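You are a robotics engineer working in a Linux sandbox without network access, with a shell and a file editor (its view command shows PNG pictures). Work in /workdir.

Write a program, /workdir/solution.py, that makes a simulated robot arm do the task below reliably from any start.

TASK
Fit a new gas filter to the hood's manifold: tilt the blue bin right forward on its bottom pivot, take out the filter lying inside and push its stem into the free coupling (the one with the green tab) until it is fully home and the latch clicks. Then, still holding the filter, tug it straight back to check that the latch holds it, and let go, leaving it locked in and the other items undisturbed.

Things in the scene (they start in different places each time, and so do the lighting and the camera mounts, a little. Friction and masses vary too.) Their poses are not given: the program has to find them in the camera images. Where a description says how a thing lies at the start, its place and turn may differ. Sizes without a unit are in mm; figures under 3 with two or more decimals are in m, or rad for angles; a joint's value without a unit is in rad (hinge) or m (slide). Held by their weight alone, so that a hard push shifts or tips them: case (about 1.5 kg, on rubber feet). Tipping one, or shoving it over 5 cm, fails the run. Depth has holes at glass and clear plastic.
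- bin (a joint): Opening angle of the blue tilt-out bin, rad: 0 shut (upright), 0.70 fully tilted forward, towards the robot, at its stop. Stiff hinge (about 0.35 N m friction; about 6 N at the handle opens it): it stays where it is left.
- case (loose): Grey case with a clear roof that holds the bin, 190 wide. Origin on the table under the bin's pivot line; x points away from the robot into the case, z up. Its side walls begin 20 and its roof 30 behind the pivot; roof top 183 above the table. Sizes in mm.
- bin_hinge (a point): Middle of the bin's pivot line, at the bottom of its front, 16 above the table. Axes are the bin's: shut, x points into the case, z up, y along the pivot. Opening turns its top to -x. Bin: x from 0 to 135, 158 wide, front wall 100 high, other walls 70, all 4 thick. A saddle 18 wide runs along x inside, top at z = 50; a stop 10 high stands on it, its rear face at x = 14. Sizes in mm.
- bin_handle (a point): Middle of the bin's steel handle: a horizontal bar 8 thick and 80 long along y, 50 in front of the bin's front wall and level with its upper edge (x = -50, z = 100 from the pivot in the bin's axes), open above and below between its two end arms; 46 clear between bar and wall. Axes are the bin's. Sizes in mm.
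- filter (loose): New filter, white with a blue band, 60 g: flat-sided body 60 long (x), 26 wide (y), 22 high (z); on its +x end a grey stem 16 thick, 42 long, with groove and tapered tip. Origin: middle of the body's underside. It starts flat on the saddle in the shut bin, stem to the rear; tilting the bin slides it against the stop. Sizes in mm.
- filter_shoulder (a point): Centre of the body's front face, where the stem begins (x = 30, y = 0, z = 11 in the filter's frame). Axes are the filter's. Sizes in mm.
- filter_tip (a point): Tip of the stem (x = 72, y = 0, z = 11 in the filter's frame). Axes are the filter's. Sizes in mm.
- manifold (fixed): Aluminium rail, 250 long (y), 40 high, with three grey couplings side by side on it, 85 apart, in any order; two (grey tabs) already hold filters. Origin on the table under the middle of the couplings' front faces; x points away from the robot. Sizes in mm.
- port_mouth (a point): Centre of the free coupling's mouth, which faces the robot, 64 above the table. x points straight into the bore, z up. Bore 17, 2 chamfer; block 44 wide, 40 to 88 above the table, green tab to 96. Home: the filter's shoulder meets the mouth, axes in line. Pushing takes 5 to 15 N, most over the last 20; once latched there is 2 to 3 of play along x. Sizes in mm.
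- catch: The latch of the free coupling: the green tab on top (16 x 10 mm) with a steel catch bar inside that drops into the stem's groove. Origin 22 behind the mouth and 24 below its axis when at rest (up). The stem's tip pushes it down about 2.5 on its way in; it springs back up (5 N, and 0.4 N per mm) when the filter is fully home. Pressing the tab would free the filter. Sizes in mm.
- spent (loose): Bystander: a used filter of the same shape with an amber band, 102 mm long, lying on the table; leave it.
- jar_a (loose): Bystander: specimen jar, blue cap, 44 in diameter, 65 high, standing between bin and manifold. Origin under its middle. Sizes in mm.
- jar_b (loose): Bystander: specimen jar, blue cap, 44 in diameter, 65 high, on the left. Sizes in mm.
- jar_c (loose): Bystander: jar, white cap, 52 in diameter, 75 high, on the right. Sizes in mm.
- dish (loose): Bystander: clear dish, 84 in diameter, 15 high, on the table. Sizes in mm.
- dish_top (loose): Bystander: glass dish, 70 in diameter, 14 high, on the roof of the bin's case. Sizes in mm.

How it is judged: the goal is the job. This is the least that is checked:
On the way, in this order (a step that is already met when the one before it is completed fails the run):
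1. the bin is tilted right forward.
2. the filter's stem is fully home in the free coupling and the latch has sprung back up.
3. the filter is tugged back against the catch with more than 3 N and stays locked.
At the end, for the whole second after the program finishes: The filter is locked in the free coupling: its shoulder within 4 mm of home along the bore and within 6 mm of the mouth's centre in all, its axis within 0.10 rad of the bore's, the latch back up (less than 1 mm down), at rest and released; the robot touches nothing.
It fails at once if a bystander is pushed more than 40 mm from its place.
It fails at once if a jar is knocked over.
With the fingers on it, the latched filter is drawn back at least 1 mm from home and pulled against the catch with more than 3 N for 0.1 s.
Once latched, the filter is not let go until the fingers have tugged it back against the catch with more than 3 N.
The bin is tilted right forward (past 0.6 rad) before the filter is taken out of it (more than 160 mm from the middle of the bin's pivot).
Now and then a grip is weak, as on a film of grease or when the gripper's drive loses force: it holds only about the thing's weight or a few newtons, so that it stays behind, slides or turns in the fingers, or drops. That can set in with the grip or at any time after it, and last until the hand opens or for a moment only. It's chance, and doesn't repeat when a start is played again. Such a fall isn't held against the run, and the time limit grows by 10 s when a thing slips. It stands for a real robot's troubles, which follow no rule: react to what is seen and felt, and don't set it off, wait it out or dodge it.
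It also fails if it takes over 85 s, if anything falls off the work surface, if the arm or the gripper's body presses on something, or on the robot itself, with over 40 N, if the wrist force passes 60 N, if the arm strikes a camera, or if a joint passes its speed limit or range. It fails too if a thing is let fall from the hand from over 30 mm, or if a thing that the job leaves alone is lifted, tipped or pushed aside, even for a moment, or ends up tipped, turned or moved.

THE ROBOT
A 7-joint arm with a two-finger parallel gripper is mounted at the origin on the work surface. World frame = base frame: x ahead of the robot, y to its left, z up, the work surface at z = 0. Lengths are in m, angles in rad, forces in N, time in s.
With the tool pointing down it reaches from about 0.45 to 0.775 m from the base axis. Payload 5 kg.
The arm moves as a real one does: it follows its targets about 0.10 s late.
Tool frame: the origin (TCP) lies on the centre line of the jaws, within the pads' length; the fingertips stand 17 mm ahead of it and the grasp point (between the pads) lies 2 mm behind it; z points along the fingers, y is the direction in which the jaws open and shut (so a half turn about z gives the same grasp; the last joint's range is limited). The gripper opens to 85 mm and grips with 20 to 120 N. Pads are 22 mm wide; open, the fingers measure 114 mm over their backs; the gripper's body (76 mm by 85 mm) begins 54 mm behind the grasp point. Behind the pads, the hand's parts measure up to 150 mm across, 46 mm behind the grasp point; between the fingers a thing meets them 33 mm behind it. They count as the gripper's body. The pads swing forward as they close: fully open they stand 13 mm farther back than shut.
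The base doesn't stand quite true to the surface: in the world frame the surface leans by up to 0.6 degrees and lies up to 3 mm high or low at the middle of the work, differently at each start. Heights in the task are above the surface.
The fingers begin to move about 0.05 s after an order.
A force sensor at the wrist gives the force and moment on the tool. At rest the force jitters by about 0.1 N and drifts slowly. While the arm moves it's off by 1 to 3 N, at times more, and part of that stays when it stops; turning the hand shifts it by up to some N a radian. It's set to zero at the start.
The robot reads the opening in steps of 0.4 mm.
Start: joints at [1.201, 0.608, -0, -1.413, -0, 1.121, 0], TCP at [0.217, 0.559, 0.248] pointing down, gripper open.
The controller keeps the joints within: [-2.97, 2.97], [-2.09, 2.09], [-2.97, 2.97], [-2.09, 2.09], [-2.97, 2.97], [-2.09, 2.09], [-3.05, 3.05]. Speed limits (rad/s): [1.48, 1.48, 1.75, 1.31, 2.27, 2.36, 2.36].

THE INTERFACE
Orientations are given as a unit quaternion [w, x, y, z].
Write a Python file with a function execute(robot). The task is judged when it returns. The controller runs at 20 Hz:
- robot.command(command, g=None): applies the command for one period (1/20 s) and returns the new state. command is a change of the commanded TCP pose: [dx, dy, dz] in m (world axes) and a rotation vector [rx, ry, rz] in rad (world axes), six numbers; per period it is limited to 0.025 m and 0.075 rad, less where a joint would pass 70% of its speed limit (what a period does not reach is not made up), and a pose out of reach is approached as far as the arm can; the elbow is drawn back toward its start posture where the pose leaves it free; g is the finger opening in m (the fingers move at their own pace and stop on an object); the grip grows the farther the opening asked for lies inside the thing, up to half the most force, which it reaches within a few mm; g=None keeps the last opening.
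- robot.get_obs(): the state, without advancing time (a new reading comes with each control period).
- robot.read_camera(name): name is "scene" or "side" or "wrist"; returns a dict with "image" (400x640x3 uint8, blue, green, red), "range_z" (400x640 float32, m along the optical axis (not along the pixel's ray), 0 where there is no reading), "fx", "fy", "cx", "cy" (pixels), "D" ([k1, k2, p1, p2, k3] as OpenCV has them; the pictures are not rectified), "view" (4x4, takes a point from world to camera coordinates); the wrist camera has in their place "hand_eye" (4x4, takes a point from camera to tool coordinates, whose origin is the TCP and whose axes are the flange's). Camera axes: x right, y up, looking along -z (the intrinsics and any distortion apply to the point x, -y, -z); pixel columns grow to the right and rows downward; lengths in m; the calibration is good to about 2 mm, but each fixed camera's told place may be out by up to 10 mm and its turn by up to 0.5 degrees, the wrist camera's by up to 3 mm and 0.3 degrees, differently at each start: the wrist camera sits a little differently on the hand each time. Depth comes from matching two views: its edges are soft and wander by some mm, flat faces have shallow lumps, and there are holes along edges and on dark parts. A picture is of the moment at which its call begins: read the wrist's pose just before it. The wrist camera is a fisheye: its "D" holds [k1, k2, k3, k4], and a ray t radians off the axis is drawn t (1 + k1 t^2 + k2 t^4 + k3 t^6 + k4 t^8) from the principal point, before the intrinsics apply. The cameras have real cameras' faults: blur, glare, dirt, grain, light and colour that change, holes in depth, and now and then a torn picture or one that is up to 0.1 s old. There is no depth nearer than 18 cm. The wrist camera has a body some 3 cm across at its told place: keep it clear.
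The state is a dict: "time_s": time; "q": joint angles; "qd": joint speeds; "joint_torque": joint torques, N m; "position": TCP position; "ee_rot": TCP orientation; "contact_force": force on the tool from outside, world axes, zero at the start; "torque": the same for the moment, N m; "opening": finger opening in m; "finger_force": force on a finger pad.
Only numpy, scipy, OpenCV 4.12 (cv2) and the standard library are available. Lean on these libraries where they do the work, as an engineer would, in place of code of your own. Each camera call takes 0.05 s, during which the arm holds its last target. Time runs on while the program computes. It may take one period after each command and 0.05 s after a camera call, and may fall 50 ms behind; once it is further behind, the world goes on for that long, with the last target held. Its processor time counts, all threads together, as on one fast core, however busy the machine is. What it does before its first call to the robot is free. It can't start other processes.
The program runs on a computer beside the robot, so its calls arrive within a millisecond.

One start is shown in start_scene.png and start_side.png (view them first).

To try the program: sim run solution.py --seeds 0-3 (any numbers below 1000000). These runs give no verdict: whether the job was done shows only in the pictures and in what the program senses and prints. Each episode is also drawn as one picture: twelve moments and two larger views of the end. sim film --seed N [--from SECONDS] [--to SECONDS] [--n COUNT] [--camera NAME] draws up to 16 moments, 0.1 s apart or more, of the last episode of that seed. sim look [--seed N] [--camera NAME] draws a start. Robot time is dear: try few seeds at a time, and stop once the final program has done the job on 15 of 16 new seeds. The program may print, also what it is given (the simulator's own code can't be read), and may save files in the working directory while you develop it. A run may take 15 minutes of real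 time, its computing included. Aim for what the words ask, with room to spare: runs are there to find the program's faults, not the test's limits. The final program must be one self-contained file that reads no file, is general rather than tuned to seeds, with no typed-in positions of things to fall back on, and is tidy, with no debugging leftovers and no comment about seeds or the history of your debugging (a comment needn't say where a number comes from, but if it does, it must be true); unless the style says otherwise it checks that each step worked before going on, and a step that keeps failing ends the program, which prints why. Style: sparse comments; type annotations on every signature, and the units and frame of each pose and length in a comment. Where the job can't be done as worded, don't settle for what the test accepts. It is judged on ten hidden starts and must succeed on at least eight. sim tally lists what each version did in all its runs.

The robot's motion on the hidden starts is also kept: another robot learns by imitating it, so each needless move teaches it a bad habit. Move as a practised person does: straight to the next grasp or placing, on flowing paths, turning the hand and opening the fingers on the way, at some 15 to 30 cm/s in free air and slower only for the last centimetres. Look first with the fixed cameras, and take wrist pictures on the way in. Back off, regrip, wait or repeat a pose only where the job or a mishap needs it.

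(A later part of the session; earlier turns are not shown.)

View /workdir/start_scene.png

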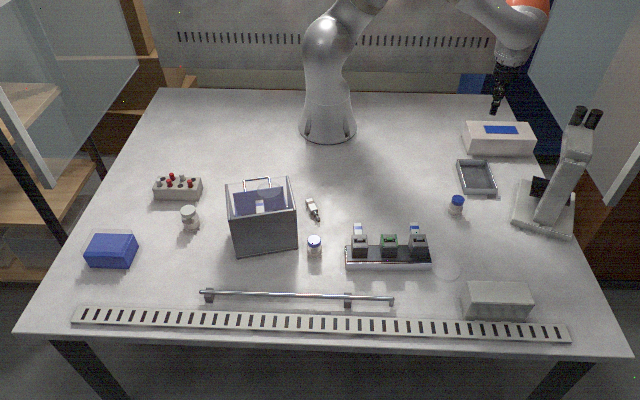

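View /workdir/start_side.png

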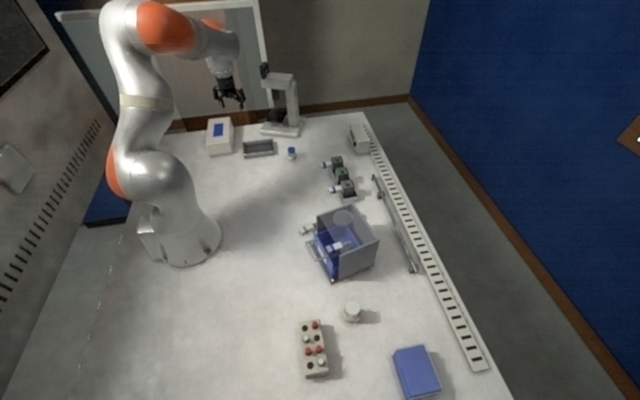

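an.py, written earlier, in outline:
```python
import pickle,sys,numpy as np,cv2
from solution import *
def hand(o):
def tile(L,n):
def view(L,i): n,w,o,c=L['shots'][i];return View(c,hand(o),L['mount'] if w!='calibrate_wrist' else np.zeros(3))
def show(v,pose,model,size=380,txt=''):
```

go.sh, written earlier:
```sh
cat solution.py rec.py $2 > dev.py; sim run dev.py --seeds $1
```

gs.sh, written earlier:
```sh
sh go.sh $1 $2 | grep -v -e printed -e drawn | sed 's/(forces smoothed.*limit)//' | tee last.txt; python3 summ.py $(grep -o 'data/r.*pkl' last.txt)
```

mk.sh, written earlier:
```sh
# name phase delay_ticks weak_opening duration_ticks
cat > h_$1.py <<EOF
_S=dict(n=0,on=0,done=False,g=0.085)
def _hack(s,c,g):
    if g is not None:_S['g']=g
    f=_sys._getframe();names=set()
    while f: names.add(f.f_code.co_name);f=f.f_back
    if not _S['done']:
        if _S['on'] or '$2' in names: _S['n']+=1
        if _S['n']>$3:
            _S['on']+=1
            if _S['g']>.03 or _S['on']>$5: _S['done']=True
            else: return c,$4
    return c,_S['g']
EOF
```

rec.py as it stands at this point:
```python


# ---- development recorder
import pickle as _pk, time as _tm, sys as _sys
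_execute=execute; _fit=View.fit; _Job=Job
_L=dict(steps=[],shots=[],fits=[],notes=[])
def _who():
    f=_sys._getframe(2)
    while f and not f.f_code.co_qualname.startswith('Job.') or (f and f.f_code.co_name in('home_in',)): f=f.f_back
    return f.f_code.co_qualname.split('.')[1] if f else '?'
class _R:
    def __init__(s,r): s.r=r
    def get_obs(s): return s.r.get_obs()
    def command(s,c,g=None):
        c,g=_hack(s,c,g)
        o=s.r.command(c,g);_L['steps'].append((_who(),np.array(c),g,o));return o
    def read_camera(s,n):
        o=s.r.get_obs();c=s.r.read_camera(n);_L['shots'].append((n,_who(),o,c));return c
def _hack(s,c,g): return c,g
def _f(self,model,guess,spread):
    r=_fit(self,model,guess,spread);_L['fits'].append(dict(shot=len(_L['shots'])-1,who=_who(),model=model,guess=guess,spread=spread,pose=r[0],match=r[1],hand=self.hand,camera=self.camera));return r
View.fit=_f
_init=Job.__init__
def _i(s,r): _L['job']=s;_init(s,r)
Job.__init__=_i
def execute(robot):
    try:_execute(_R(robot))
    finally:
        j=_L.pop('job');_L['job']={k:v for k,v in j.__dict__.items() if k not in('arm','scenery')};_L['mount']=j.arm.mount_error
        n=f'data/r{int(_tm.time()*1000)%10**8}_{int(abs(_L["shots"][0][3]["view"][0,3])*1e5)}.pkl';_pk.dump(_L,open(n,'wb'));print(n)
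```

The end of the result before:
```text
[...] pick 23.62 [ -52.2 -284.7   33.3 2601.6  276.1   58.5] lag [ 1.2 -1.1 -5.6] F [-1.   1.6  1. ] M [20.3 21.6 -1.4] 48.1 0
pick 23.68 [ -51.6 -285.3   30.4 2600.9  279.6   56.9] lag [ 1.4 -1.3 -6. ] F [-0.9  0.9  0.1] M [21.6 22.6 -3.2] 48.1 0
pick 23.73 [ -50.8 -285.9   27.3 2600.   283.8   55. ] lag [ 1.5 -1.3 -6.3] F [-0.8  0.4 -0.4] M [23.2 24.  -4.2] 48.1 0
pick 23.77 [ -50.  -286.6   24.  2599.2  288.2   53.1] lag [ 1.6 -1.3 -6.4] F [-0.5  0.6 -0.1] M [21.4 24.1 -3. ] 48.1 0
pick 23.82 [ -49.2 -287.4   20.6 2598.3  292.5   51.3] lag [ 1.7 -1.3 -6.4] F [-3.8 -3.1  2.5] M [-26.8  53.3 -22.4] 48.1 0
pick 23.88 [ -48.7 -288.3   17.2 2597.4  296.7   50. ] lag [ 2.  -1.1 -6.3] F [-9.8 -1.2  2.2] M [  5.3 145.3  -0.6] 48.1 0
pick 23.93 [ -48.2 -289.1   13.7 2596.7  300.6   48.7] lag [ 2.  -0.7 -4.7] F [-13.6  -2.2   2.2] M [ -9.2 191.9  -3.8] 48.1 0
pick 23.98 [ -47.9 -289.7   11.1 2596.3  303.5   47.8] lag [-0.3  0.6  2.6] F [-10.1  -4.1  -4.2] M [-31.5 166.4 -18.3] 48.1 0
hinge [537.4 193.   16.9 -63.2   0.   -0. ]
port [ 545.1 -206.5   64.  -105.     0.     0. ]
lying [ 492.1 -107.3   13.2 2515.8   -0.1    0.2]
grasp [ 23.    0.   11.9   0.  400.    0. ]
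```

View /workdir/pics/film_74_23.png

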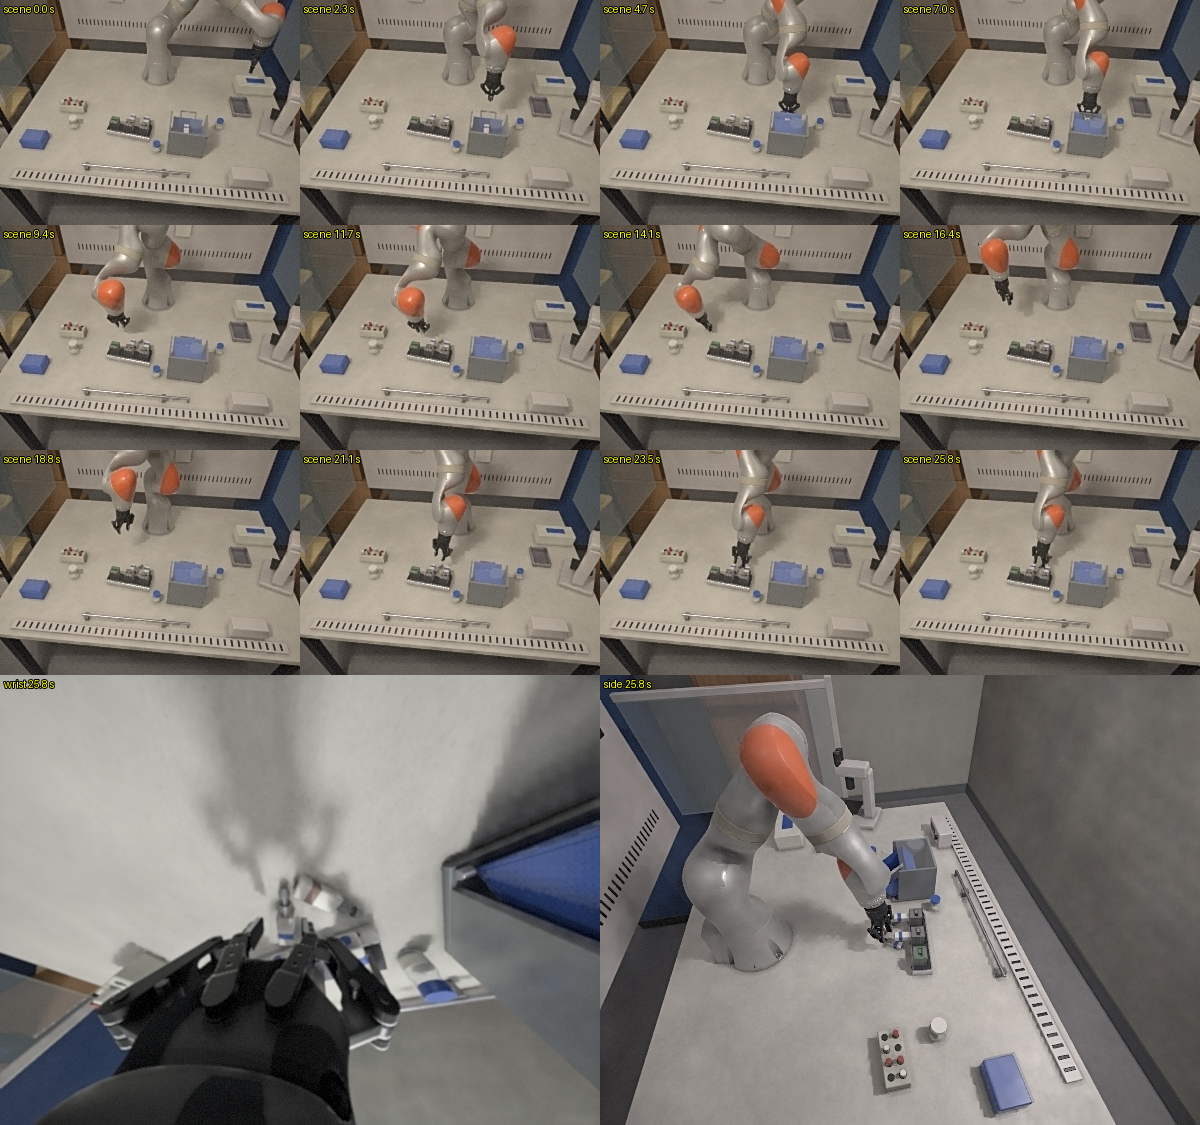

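```bash
cd /workdir && python3 an.py data/r22590154_6123.pkl slide open_jaws regrip close_on| cut -c1-170 | awk 'NR<30 || NR%3==0' | head -120
```

View /workdir/pics/film_76_25.png

View /workdir/pics/film_78_27.png

```text
mount [ 3.7 -2.4 -1.4]
calibrate_wrist 0.15 [ 213.3  556.8  249.7 1201.     0.    -0. ] d [-3.7  2.4  1.4 -0.   0.   0. ] 0.84
sight_handle 2.35 [522.3 136.3  15.9   2.    0.   -0. ] d [  5.8 -11.2  -0.1  12.    0.   -0. ] 0.79
sight_handle 2.65 [522.  136.4  15.8  -0.1   0.   -0. ] d [-0.3  0.1 -0.1 -2.1  0.  -0. ] 0.84
sight_on_saddle 6.00 [ 517.7  135.4   92.    24.3 -699.9  -15.7] d [ 1.8 -1.  -0.  18.7  0.   0. ] 0.87
sight_on_saddle 6.20 [ 517.6  135.3   91.8   21.3 -699.9  -13.8] d [ 1.5 -1.  -0.  16.4  0.   0. ] 0.88
sight_slide 7.30 [ 509.6  135.3  100.6   21.7 -685.9  -14.3] d [-0.3  0.   0.   0.   0.   0. ] 1.0
sight_held 9.95 [ 402.8 -374.1  129.9  137.4  119.6   -0.4] d [ -2.7   0.4   2.8   0.  -17.2   0. ] 0.84
sight_port 9.95 [ 497.4 -373.8   65.1  142.     0.     0. ] d [-1.5 -7.5  1.1  2.   0.   0. ] 1.0
sight_held 10.41 [ 409.7 -381.2  102.9  141.3   72.5    0.1] d [0.  0.  0.  0.  0.6 0. ] 0.81
sight_port 10.41 [ 497.7 -373.7   65.5  142.8    0.    -0. ] d [ 0.3  0.1  0.4  0.8  0.  -0. ] 1.0
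sight_slide 13.21 [ 456.3 -379.6   63.7  142.7    0.5    0.3] d [-16.7  -0.   -0.    0.   -0.    0. ] 0.45
sight_on_table 17.71 [ 526.5   49.2   16.8 -264.6   -0.     0. ] d [  3.3  -6.8  -0.  122.   -0.    0. ] 0.41
sight_in_bin 17.71 [ 494.6  117.8   92.1  -92.7 -346.9   83.1] d [-13.7 -20.7  -0.2  53.9   0.8   0. ] 0.41
sight_on_table 20.00 [ 836.2  -95.3    8.4 1338.    -0.     0. ] d [  3.5  -4.4   0.  -60.4  -0.    0. ] 0.5
sight_in_bin 20.00 [ 518.5  140.4   92.6   19.9 -700.5  -12.9] d [ 2.8  4.  -0.  15.3 -0.6 -0. ] 0.41
sight_on_table 21.73 [  696.8  -577.1    10.2 -2898.8    -0.      0. ] d [  0.7  14.8   0.1 147.8  -0.    0. ] 0.32
sight_in_bin 21.73 [ 516.1  129.5   90.5  602.9 -608.2 -374. ] d [ -2.4  -6.5  -0.  184.2  -1.6   0.1] 0.45
sight_on_table 23.37 [ 525.2   47.5   19.2 -260.2   -0.     0. ] d [-1.4 -8.8 -0.  91.4 -0.   0. ] 0.42
sight_in_bin 23.37 [ 515.1  141.3   89.8    5.6 -698.8   -3.8] d [  -0.9    5.1    0.  -145.6    1.2   -0.1] 0.44
slide 10.86 [-90.2  -0.3   8.   -0.1 206.1   0.3] lag [ 1.9 -0.1 -0.3] F [-0.8  0.2 -0.3] M [ -1.1 -21.5   1.1] 24.8 65
slide 10.91 [-89.5  -0.4   7.8  -0.2 205.8   0.3] lag [ 2.9 -0.1 -0.1] F [-0.9  0.1 -0.4] M [ -1.1 -21.6   1.7] 24.8 65
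slide 10.96 [-88.1  -0.4   7.7  -0.1 205.4   0.1] lag [ 3.2 -0.1 -0. ] F [-0.4  0.3 -0.5] M [ -1.1 -24.9  -0.5] 24.8 65
slide 11.01 [-86.4  -0.4   7.7  -0.  205.3   0.1] lag [ 3.2 -0.   0. ] F [-0.6  0.  -0.6] M [  0.2 -24.5  -1. ] 24.8 65
slide 11.06 [-84.8  -0.4   7.7  -0.  205.2   0. ] lag [ 3. -0.  0.] F [-0.1  0.1 -0.6] M [  0.1 -25.3  -0.5] 24.8 65
slide 11.11 [-83.2  -0.4   7.7   0.  205.2   0. ] lag [ 2.8 -0.   0. ] F [-0.5 -0.  -0.8] M [ -1.1 -25.6  -0.4] 24.8 65
slide 11.16 [-81.6  -0.4   7.7   0.  205.2   0. ] lag [ 2.7 -0.   0. ] F [-0.1  0.4 -0.2] M [ -0.2 -25.7  -0.3] 24.8 65
slide 11.21 [-80.2  -0.4   7.7   0.  205.2   0. ] lag [ 2.5 -0.   0. ] F [ 0.2 -0.1 -0.5] M [ -1.6 -25.9   0.1] 24.8 65
slide 11.26 [-78.9  -0.4   7.7   0.  205.2   0. ] lag [ 2.5 -0.   0. ] F [-0.2  0.2 -0.5] M [ -1.1 -25.2  -0.4] 24.8 65
slide 11.31 [-77.6  -0.4   7.7   0.  205.2   0. ] lag [ 2.6 -0.   0. ] F [-0.6  0.3 -0.5] M [ -0.8 -24.6   0.7] 24.8 65
slide 11.46 [-73.7  -0.3   7.6  -0.  205.9   0.5] lag [ 3.2 -0.1  0.1] F [-4.5  0.8 -5.1] M [13.5 69.9  0.7] 24.8 64
slide 11.61 [-69.3  -0.1   7.1  -0.  206.4   1. ] lag [ 3.7 -0.3 -0. ] F [ -3.    0.9 -10.5] M [12.  61.1  0.4] 24.8 64
slide 11.76 [-64.   -0.1   6.3   0.1 206.1   0.8] lag [ 3.7 -0.3 -0.2] F [-1.6  1.2 -5.8] M [19.6 23.2  2.9] 24.8 64
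slide 11.91 [-58.5  -0.4   5.9   0.  205.3   0.1] lag [ 3.4 -0.  -0. ] F [-0.3 -0.3 -0.5] M [ -0.5 -23.1  -0.5] 25.9 0
slide 12.06 [-53.4  -0.4   5.8  -0.1 205.7   0.3] lag [ 3.6 -0.1  0.1] F [-3.3  0.6 -0.6] M [11.5 33.4  0.6] 25.9 2
slide 12.21 [-48.2  -0.4   5.8  -0.1 205.8   0.4] lag [ 3.6 -0.1  0.1] F [-2.9  0.9 -0. ] M [11.5 32.6  2. ] 25.9 2
slide 12.36 [-43.1  -0.4   5.8  -0.  205.7   0.3] lag [ 2.8 -0.1  0.1] F [-2.5  0.5 -0.3] M [11.2 25.8 -1.5] 25.9 1
slide 12.51 [-39.7  -0.3   5.8   0.  205.6   0.3] lag [ 1.3 -0.1  0.1] F [-2.5  0.8 -0.2] M [11.3 20.3 -0.8] 25.9 1
slide 12.66 [-38.2  -0.4   5.8  -0.  205.7   0.3] lag [ 1.1 -0.1  0.1] F [-2.7  0.7 -0.6] M [11.8 23.1  1.1] 25.9 1
slide 12.81 [-36.8  -0.4   5.8  -0.1 205.7   0.3] lag [ 1.1 -0.1  0.1] F [-2.5  0.7 -0.2] M [12.  23.4  0.1] 25.9 1
slide 12.96 [-35.5  -0.4   5.8  -0.1 205.7   0.3] lag [ 1.1 -0.1  0.1] F [-2.8  0.7 -0.6] M [12.5 24.5  0.8] 25.9 1
slide 13.11 [-34.1  -0.4   5.8  -0.1 205.7   0.3] lag [ 1.1 -0.1  0.1] F [-2.8  0.8 -0.6] M [12.  23.  -0.1] 25.9 1
slide 14.26 [-51.9   0.1   3.6  -0.1 330.4   0.3] lag [ 1.7  0.  -0. ] F [-0.5  0.5  0.1] M [ -1.1 -34.3   0.1] 4.9 0
slide 14.41 [-52.7   0.1   3.6   0.2 330.    0.1] lag [-3.5 -0.1  0.1] F [0.3 0.4 0.3] M [ -1.1 -38.4  -0.6] 0.0 0
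slide 14.56 [-58.4   0.1   3.6   0.  330.    0. ] lag [-3.8  0.   0. ] F [-0.1  0.5  0.6] M [ -1.4 -36.6   0.5] 0.0 0
slide 14.71 [-64.4   0.1   3.7   0.  330.   -0. ] lag [-3.8  0.   0. ] F [-0.2  0.1  0.3] M [ -1.  -36.    0.2] 0.0 0
slide 14.86 [-70.4   0.1   3.7  -0.  330.   -0. ] lag [-3.8  0.   0. ] F [ 0.2  0.  -0. ] M [ -0.3 -36.4  -0.5] 0.0 0
slide 15.01 [-76.4   0.1   3.7   0.  330.   -0. ] lag [-3.8  0.   0. ] F [0.6 0.5 0.2] M [ -1.5 -35.1   1.8] 0.0 0
slide 15.16 [-82.4   0.1   3.8   0.  330.   -0. ] lag [-3.8  0.   0. ] F [0.1 0.3 0.3] M [ -1.2 -37.1   0.4] 0.0 0
slide 15.31 [-88.4   0.1   3.8   0.  330.   -0. ] lag [-3.8  0.   0. ] F [-0.1  0.1  0.2] M [ -0.2 -37.1   0.6] 0.0 0
regrip 13.41 [-32.2  -0.4   5.9  -0.  205.4   0. ] lag [-0.9  0.  -0.1] F [-0.2  0.1  0.3] M [ -0.3 -23.5  -0.3] 33.1 0
regrip 13.56 [-35.3  -0.4   5.5  -0.1 224.8   0.1] lag [-3.3  0.1 -0.5] F [-0.7  0.   0.6] M [ -0.6 -25.   -0.9] 33.1 0
regrip 13.71 [-40.5  -0.2   4.6   0.  257.6   0.2] lag [-3.3  0.1 -0.5] F [-0.3  0.5  0.3] M [ -1.3 -29.   -0.5] 33.1 0
regrip 13.86 [-45.6  -0.1   3.9   0.  289.5   0.3] lag [-3.2  0.1 -0.5] F [-0.3  0.2  0.1] M [ -0.4 -31.5   0.7] 33.1 0
regrip 14.01 [-50.5   0.    3.1   0.1 319.8   0.4] lag [-1.7  0.  -0.2] F [-0.3  0.1 -0.3] M [ -2.2 -36.1  -0.5] 33.1 0
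close_ 6.95 [ -15.5   -1.3   73.    17.  -369.7  -11.7] lag [ 0.1  0.1 -0.1] F [-0.2  0.1  0.1] M [-0.6 40.2 -2. ] 34.6 0
close_ 14.06 [ -75.2 -517.3   52.6  143.   326.     0.4] lag [-0.5 -0.1  0.7] F [-0.3  0.1 -0.6] M [  5.  -35.4  -0.7] 33.1 0
close_ 14.21 [ -75.7 -517.4   53.3  142.9  330.3    0.3] lag [-0.   0.   0.1] F [-0.2  0.3 -0. ] M [  4.9 -35.2   0.4] 12.0 0
```

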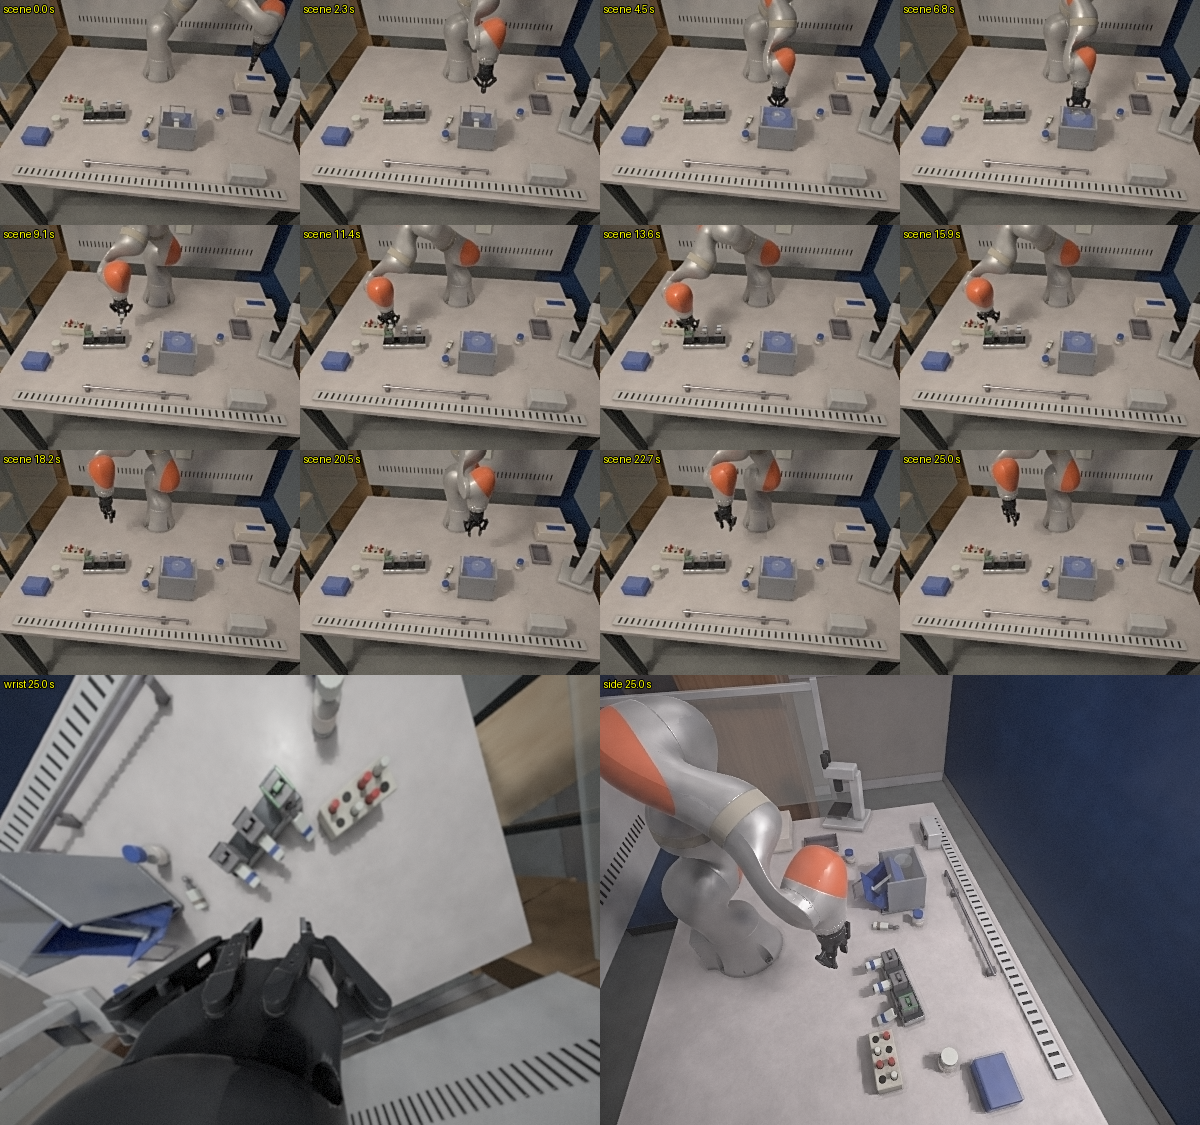

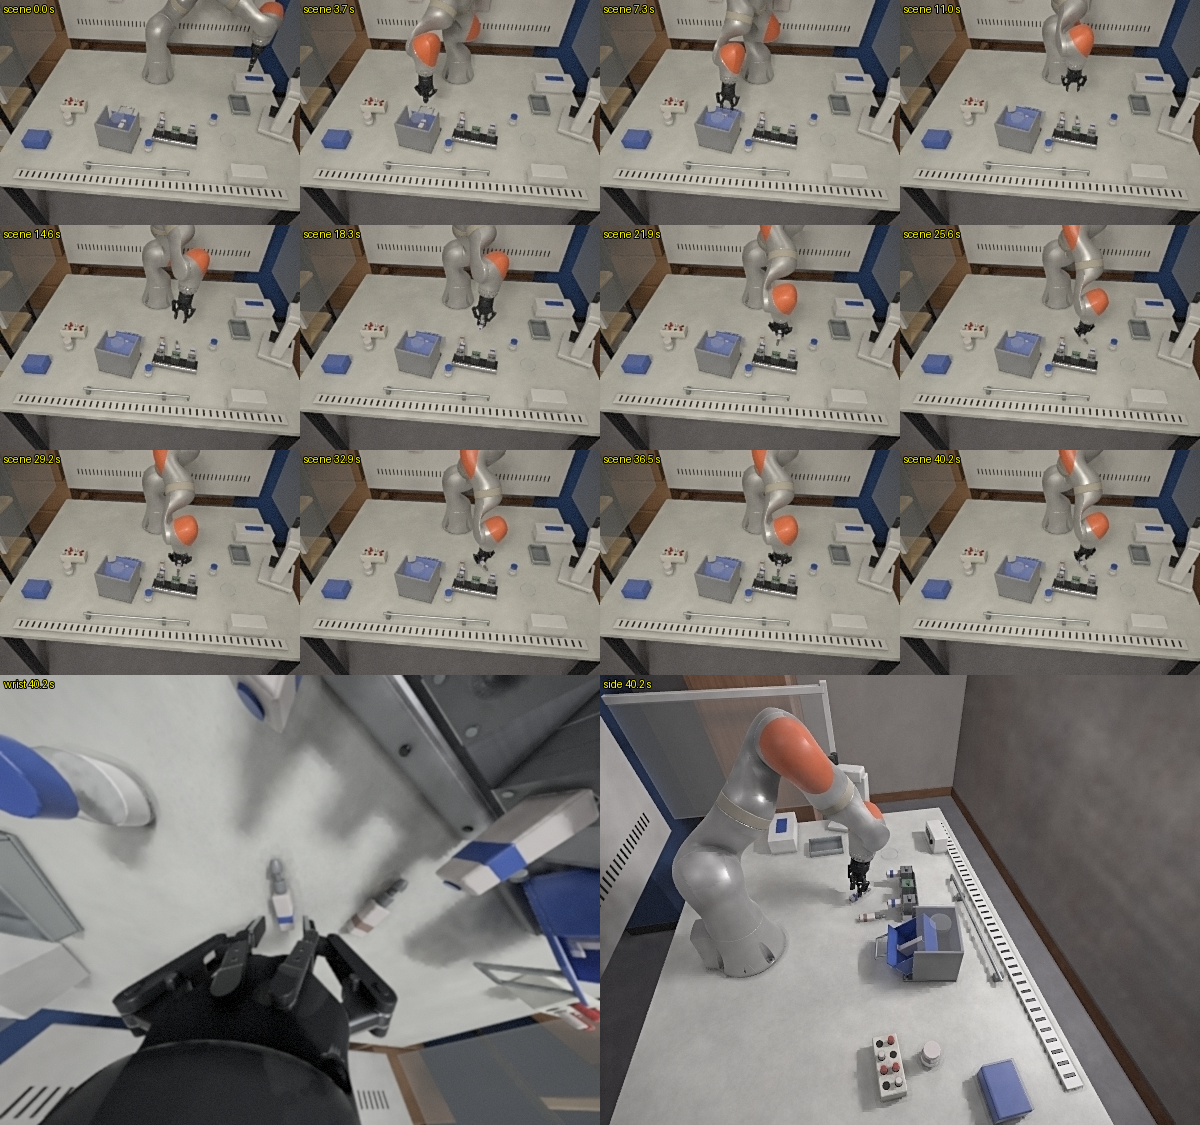

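```bash
cd /workdir && python3 - <<'E'
from an import *
L=pickle.load(open('data/r22590154_6123.pkl','rb'))
trace(L,['carry'],L['job']['hinge'],2)
ims=[]
for n,w,o,c in L['shots']:
    if w in('sight_slide','line_up'):
        ims.append(cv2.resize(c['image'][130:330,220:420],None,fx=2.5,fy=2.5,interpolation=cv2.INTER_CUBIC))
cv2.imwrite('b.png',tile(ims,4))
E
sed -i "s/_L\['shots'\].append((n,_who(),o,c));return c/_L['shots'].append((n,_who(),o,c if len(_L['shots'])<2 or _who()=='find_filter' else {**c,'range_z':None}));return c/" rec.py; cat mk.sh go.sh; ulimit -f; ls -laS data | head -3
```

View /workdir/b.png

```text
carry 7.40 [ -29.8   -1.2   90.9   16.7 -345.   -11.4] lag [-6.7 -0.   6.4] F [-0.2 -0.1 -1.4] M [ 0.8 41.6 -1.7] 24.8 65
carry 7.50 [ -37.5   -1.2   98.    16.5 -323.8  -11.6] lag [-9.5 -0.2  9.1] F [-0.1  1.  -1.5] M [ 1.3 41.8 -0.8] 24.8 65
carry 7.60 [ -47.8   -1.8  107.9   15.8 -292.5  -11.2] lag [-11.   -3.2  11.6] F [-0.1  1.5 -2.2] M [ 5.6 39.   0.4] 24.8 65
carry 7.70 [ -59.2   -6.1  120.1   13.4 -250.1   -9.6] lag [-9.5 -7.1 11.9] F [-0.1  0.8 -1.5] M [ 6.6 35.8  2.2] 24.8 65
carry 7.80 [ -69.3  -14.2  132.8    8.9 -203.8   -6.7] lag [ -9.  -10.1  11.9] F [-1.1  1.4 -0.6] M [ 5.1 28.9  0.1] 24.8 65
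carry 7.90 [ -78.   -25.3  144.5    4.3 -155.8   -3.6] lag [ -6.  -12.6   7.9] F [-0.7  0.6  1. ] M [ 3.6 22.5 -0.6] 24.8 65
carry 8.00 [ -83.5  -39.1  152.1    1.5 -113.3   -1.5] lag [ -2.9 -15.5   3.8] F [-0.3  1.4  1.1] M [ 3.1 18.6  0.5] 24.8 65
carry 8.10 [-85.8 -56.1 155.5   0.5 -75.1  -0.7] lag [ -0.6 -20.2   1. ] F [0.3 1.6 0.8] M [ 7.8 14.  -0.6] 24.8 65
carry 8.20 [-86.1 -78.4 156.4   0.3 -33.5  -0.9] lag [ -0.1 -24.4   0.6] F [-0.6  1.2 -0.8] M [3.3 7.3 0.7] 24.8 65
carry 8.30 [ -86.1 -104.3  156.9    0.3   12.1   -0.9] lag [ -0.5 -25.3   0.4] F [ 1.8  0.6 -0.2] M [ 0.1 -1.  -0.9] 24.8 65
carry 8.40 [ -86.4 -131.1  157.3    1.7   55.3   -0.9] lag [ -1.2 -25.8   0.1] F [-0.3  0.3 -0.7] M [-0.8 -8.3  0.7] 24.8 65
carry 8.50 [ -87.4 -158.1  157.3    5.1   93.    -0.7] lag [ -1.8 -25.8  -0.2] F [ 0.1  0.4 -1.1] M [ -1.7 -12.   -0.6] 24.8 65
carry 8.60 [ -89.1 -185.2  157.    10.7  124.6   -0.5] lag [ -2.4 -25.5  -0.5] F [-0.5  0.6 -0.6] M [ -1.5 -16.5   0.1] 24.8 65
carry 8.70 [ -91.5 -212.1  156.3   18.4  149.8   -0.4] lag [ -3.1 -25.7  -0.8] F [ 0.5 -0.2  1. ] M [  0.4 -18.1  -0.3] 24.8 65
carry 8.80 [ -94.6 -239.   155.4   28.   168.9   -0.3] lag [ -3.5 -26.   -1. ] F [-1.1 -0.1 -0.7] M [  2.2 -20.   -0.8] 24.8 65
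carry 8.90 [ -98.  -266.2  154.3   38.8  185.2   -0.3] lag [ -3.6 -26.4  -1.1] F [ 0.6  0.3 -0.7] M [  0.9 -22.9  -0.4] 24.8 65
carry 9.00 [-101.5 -293.7  153.1   49.9  201.1   -0.2] lag [ -3.5 -25.6  -1.1] F [ 0.1  0.9 -0.9] M [ -2.  -24.9   0.4] 24.8 65
carry 9.10 [-104.9 -320.8  152.    60.8  216.7   -0.2] lag [ -3.5 -25.8  -1.1] F [ 1.  -0.6 -2.2] M [  1.7 -26.4   0.5] 24.8 65
carry 9.20 [-108.4 -348.1  150.8   71.9  232.4   -0.2] lag [ -3.6 -26.2  -1.1] F [-0.2 -0.1 -0.5] M [  1.  -29.    1.8] 24.8 65
carry 9.30 [-111.9 -375.4  149.7   82.8  248.1   -0.2] lag [ -3.5 -25.9  -1.1] F [-0.   0.5 -1.5] M [  2.1 -29.3   0. ] 24.8 65
carry 9.40 [-115.3 -402.5  148.5   93.8  263.7   -0.2] lag [ -3.6 -26.3  -1.1] F [-0.  -0.5 -0.6] M [  3.9 -30.7  -0.1] 24.8 65
carry 9.50 [-118.8 -430.   147.4  104.8  279.5   -0.2] lag [ -3.5 -25.5  -1.1] F [-0.2  0.7 -0.5] M [  0.9 -33.6  -0.1] 24.8 65
carry 9.60 [-122.2 -456.7  146.2  115.6  294.9   -0.2] lag [ -3.2 -23.6  -1.4] F [-0.2 -0.1 -1.1] M [ -1.4 -34.7   1.1] 24.8 65
carry 9.70 [-125.1 -480.5  144.1  124.7  308.5   -0.4] lag [ -1.7 -17.1  -4.8] F [-1.1 -1.7  0.7] M [ -5.3 -34.5   2.4] 24.8 65
carry 9.80 [-126.5 -497.5  138.4  131.5  318.2   -0.4] lag [ -0.2 -10.8  -8.4] F [-0.5 -1.3  0. ] M [ -4.5 -35.8   2.5] 24.8 65
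carry 9.90 [-126.5 -508.2  129.   136.   324.6   -0.4] lag [  1.   -6.2 -11.9] F [-0.5 -0.5  0.3] M [  0.5 -36.2   0.4] 24.8 65
# name phase delay_ticks weak_opening duration_ticks
cat > h_$1.py <<EOF
_S=dict(n=0,on=0,done=False,g=0.085)
def _hack(s,c,g):
    if g is not None:_S['g']=g
    f=_sys._getframe();names=set()
    while f: names.add(f.f_code.co_name);f=f.f_back
    if not _S['done']:
        if _S['on'] or '$2' in names: _S['n']+=1
        if _S['n']>$3:
            _S['on']+=1
            if _S['g']>.03 or _S['on']>$5: _S['done']=True
            else: return c,$4
    return c,_S['g']
EOF
cat solution.py rec.py $2 > dev.py; sim run dev.py --seeds $1
unlimited
total 847232
-rw-r--r-- 1 agent agent 67108864 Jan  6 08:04 r22658536_5283.pkl
-rw-r--r-- 1 agent agent 65545608 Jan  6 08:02 r22538133_5658.pkl
```

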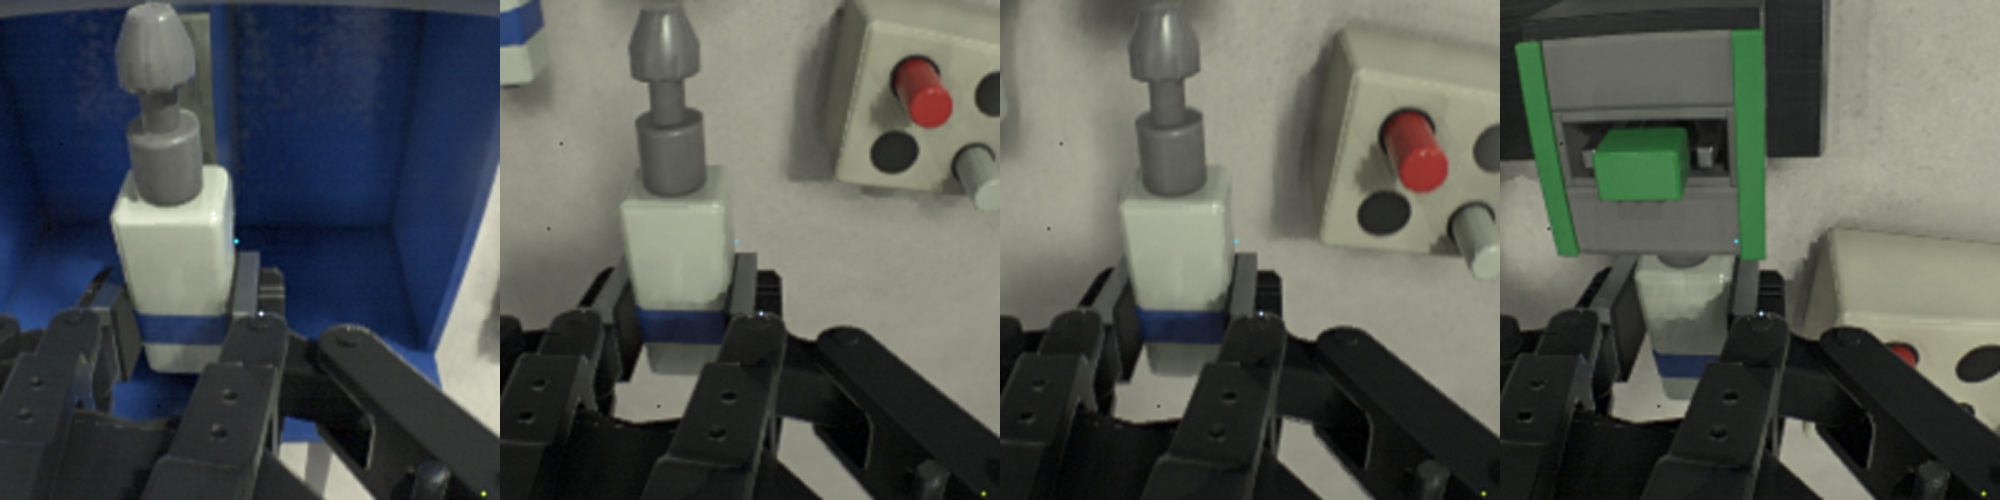

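```bash
cd /workdir && rm data/r22658536_5283.pkl; sh gs.sh 27 h_jolt.py; python3 an.py $(grep -o 'data/r.*pkl' last.txt) | cut -c1-150
```

```text
seed 27: stopped at 14.64 s: the force at the wrist passed 60 N (14.64 s, 1.58 s of it while the program computed)
  peaks : {'wrist_N': 63.86, 'joint_speed': 0.51}
    Picking the filter up again: it could not be lined up with the coupling.
    data/r22827850_5283.pkl
1 run
== data/r22827850_5283.pkl r 0.568 port [ -7.3 294.7  62.6] tilt [0. 0.] held [-10.1  -0.    5.5  -0.  330.   -0. ] mount [2.4 1.2 0.3]
   calibr:0.85 handle:0.71 handle:0.75 on_sad:0.66 on_sad:0.74 slide:1.00 held:0.44 port:1.00 held:0.42 port:1.00 held:0.44 port:1.00 held:0.43 port:1.00 held:0.43 port:1.00 held:0.43 port:1.00 held:0.43 port:0.99 held:0.43 port:0.97
   F reach_handle:2.8 pull_handle:7.4 reach_filter:3.5 pick:2.1 close_on:0.9 carry:2.6 line_up:2.5 set_down:107.9
   clear hand/cam/filter [28.5 31.3 11.3] pull end [-89.   41.4] qd [32.3 25.2 19.4 39.1 12.6 51.3 23.1] q4 -2.060 minfinger 0
mount [2.4 1.2 0.3]
calibrate_wrist 0.10 [ 217.1  556.8  248.  1201.     0.    -0. ] d [-2.4 -1.2 -0.3 -0.   0.   0. ] 0.85
sight_handle 3.35 [ 545.5 -156.4   17.9 -202.2    0.     0. ] d [ -0.1  -0.1   1.9 -12.7   0.    0. ] 0.71
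sight_handle 3.65 [ 545.8 -156.2   17.2 -202.6    0.     0. ] d [ 0.3  0.3 -0.7 -0.4 -0.   0. ] 0.75
sight_on_saddle 7.00 [ 542.1 -152.8   93.4 -196.6 -700.    -3.9] d [ 1.8  2.6  0.   4.6  0.  -0. ] 0.66
sight_on_saddle 7.20 [ 542.1 -152.8   93.3 -196.6 -700.    -3.9] d [ 1.7  2.5  0.   4.6  0.  -0. ] 0.74
sight_slide 8.30 [ 534.4 -151.2  102.4 -195.9 -699.6   -4.4] d [-0.2  0.   0.   0.   0.   0. ] 1.0
sight_held 10.15 [ 504.9  141.9  124.  -142.3  336.5    0.3] d [ 1.7 -0.1 -0.1  0.  -4.3 -0. ] 0.44
sight_port 10.15 [ 591.8  135.    66.7 -142.2   -0.     0. ] d [-6.3  0.2  2.7 -2.2 -0.   0. ] 1.0
sight_held 10.55 [ 507.7  146.4  100.1 -140.8  347.2    0.2] d [ 1.7 -0.1 -0.2 -0.  -1.6 -0. ] 0.42
sight_port 10.55 [ 591.8  134.7   67.2 -145.7    0.     0. ] d [ 0.  -0.4  0.4 -3.5  0.  -0. ] 1.0
sight_held 10.99 [ 509.6  146.4   79.5 -144.8  305.9   -0.1] d [ 1.6 -0.2 -1.3 -0.  25.9 -0. ] 0.44
sight_port 10.99 [ 591.9  134.7   67.4 -144.5    0.    -0. ] d [ 0.1  0.1  0.2  1.2  0.  -0. ] 1.0
sight_held 11.28 [ 509.7  146.5   77.4 -145.6  307.1   -0. ] d [ 1.6 -0.2 -1.3 -0.  27.1 -0. ] 0.43
sight_port 11.28 [ 591.8  134.8   67.7 -144.5    0.    -0. ] d [-0.  -0.   0.3  0.  -0.  -0. ] 1.0
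sight_held 11.59 [ 509.8  146.5   77.7 -144.5  307.    -0. ] d [ 1.6 -0.2 -1.3 -0.  26.9 -0. ] 0.43
sight_port 11.59 [ 591.8  134.7   67.7 -143.3    0.    -0. ] d [-0.  -0.   0.   1.2 -0.  -0. ] 1.0
sight_held 11.88 [ 509.8  146.5   77.9 -144.4  306.9   -0. ] d [ 1.6 -0.2 -1.3 -0.  26.9 -0. ] 0.43
sight_port 11.88 [ 591.8  134.7   67.7 -143.4   -0.    -0. ] d [ 0.  -0.   0.  -0.2 -0.  -0. ] 1.0
sight_held 12.18 [ 509.7  146.4   78.  -143.3  306.6   -0. ] d [ 1.6 -0.2 -1.3 -0.  26.6 -0. ] 0.43
sight_port 12.18 [ 591.8  134.7   67.7 -143.5   -0.    -0. ] d [-0.   0.  -0.  -0.1 -0.  -0. ] 0.99
sight_held 12.47 [ 509.7  146.4   78.  -143.5  307.2   -0. ] d [ 1.5 -0.2 -1.3 -0.  27.2 -0. ] 0.43
sight_port 12.47 [ 591.8  134.7   67.7 -143.3   -0.    -0. ] d [ 0.  -0.  -0.   0.2  0.  -0. ] 0.97
```

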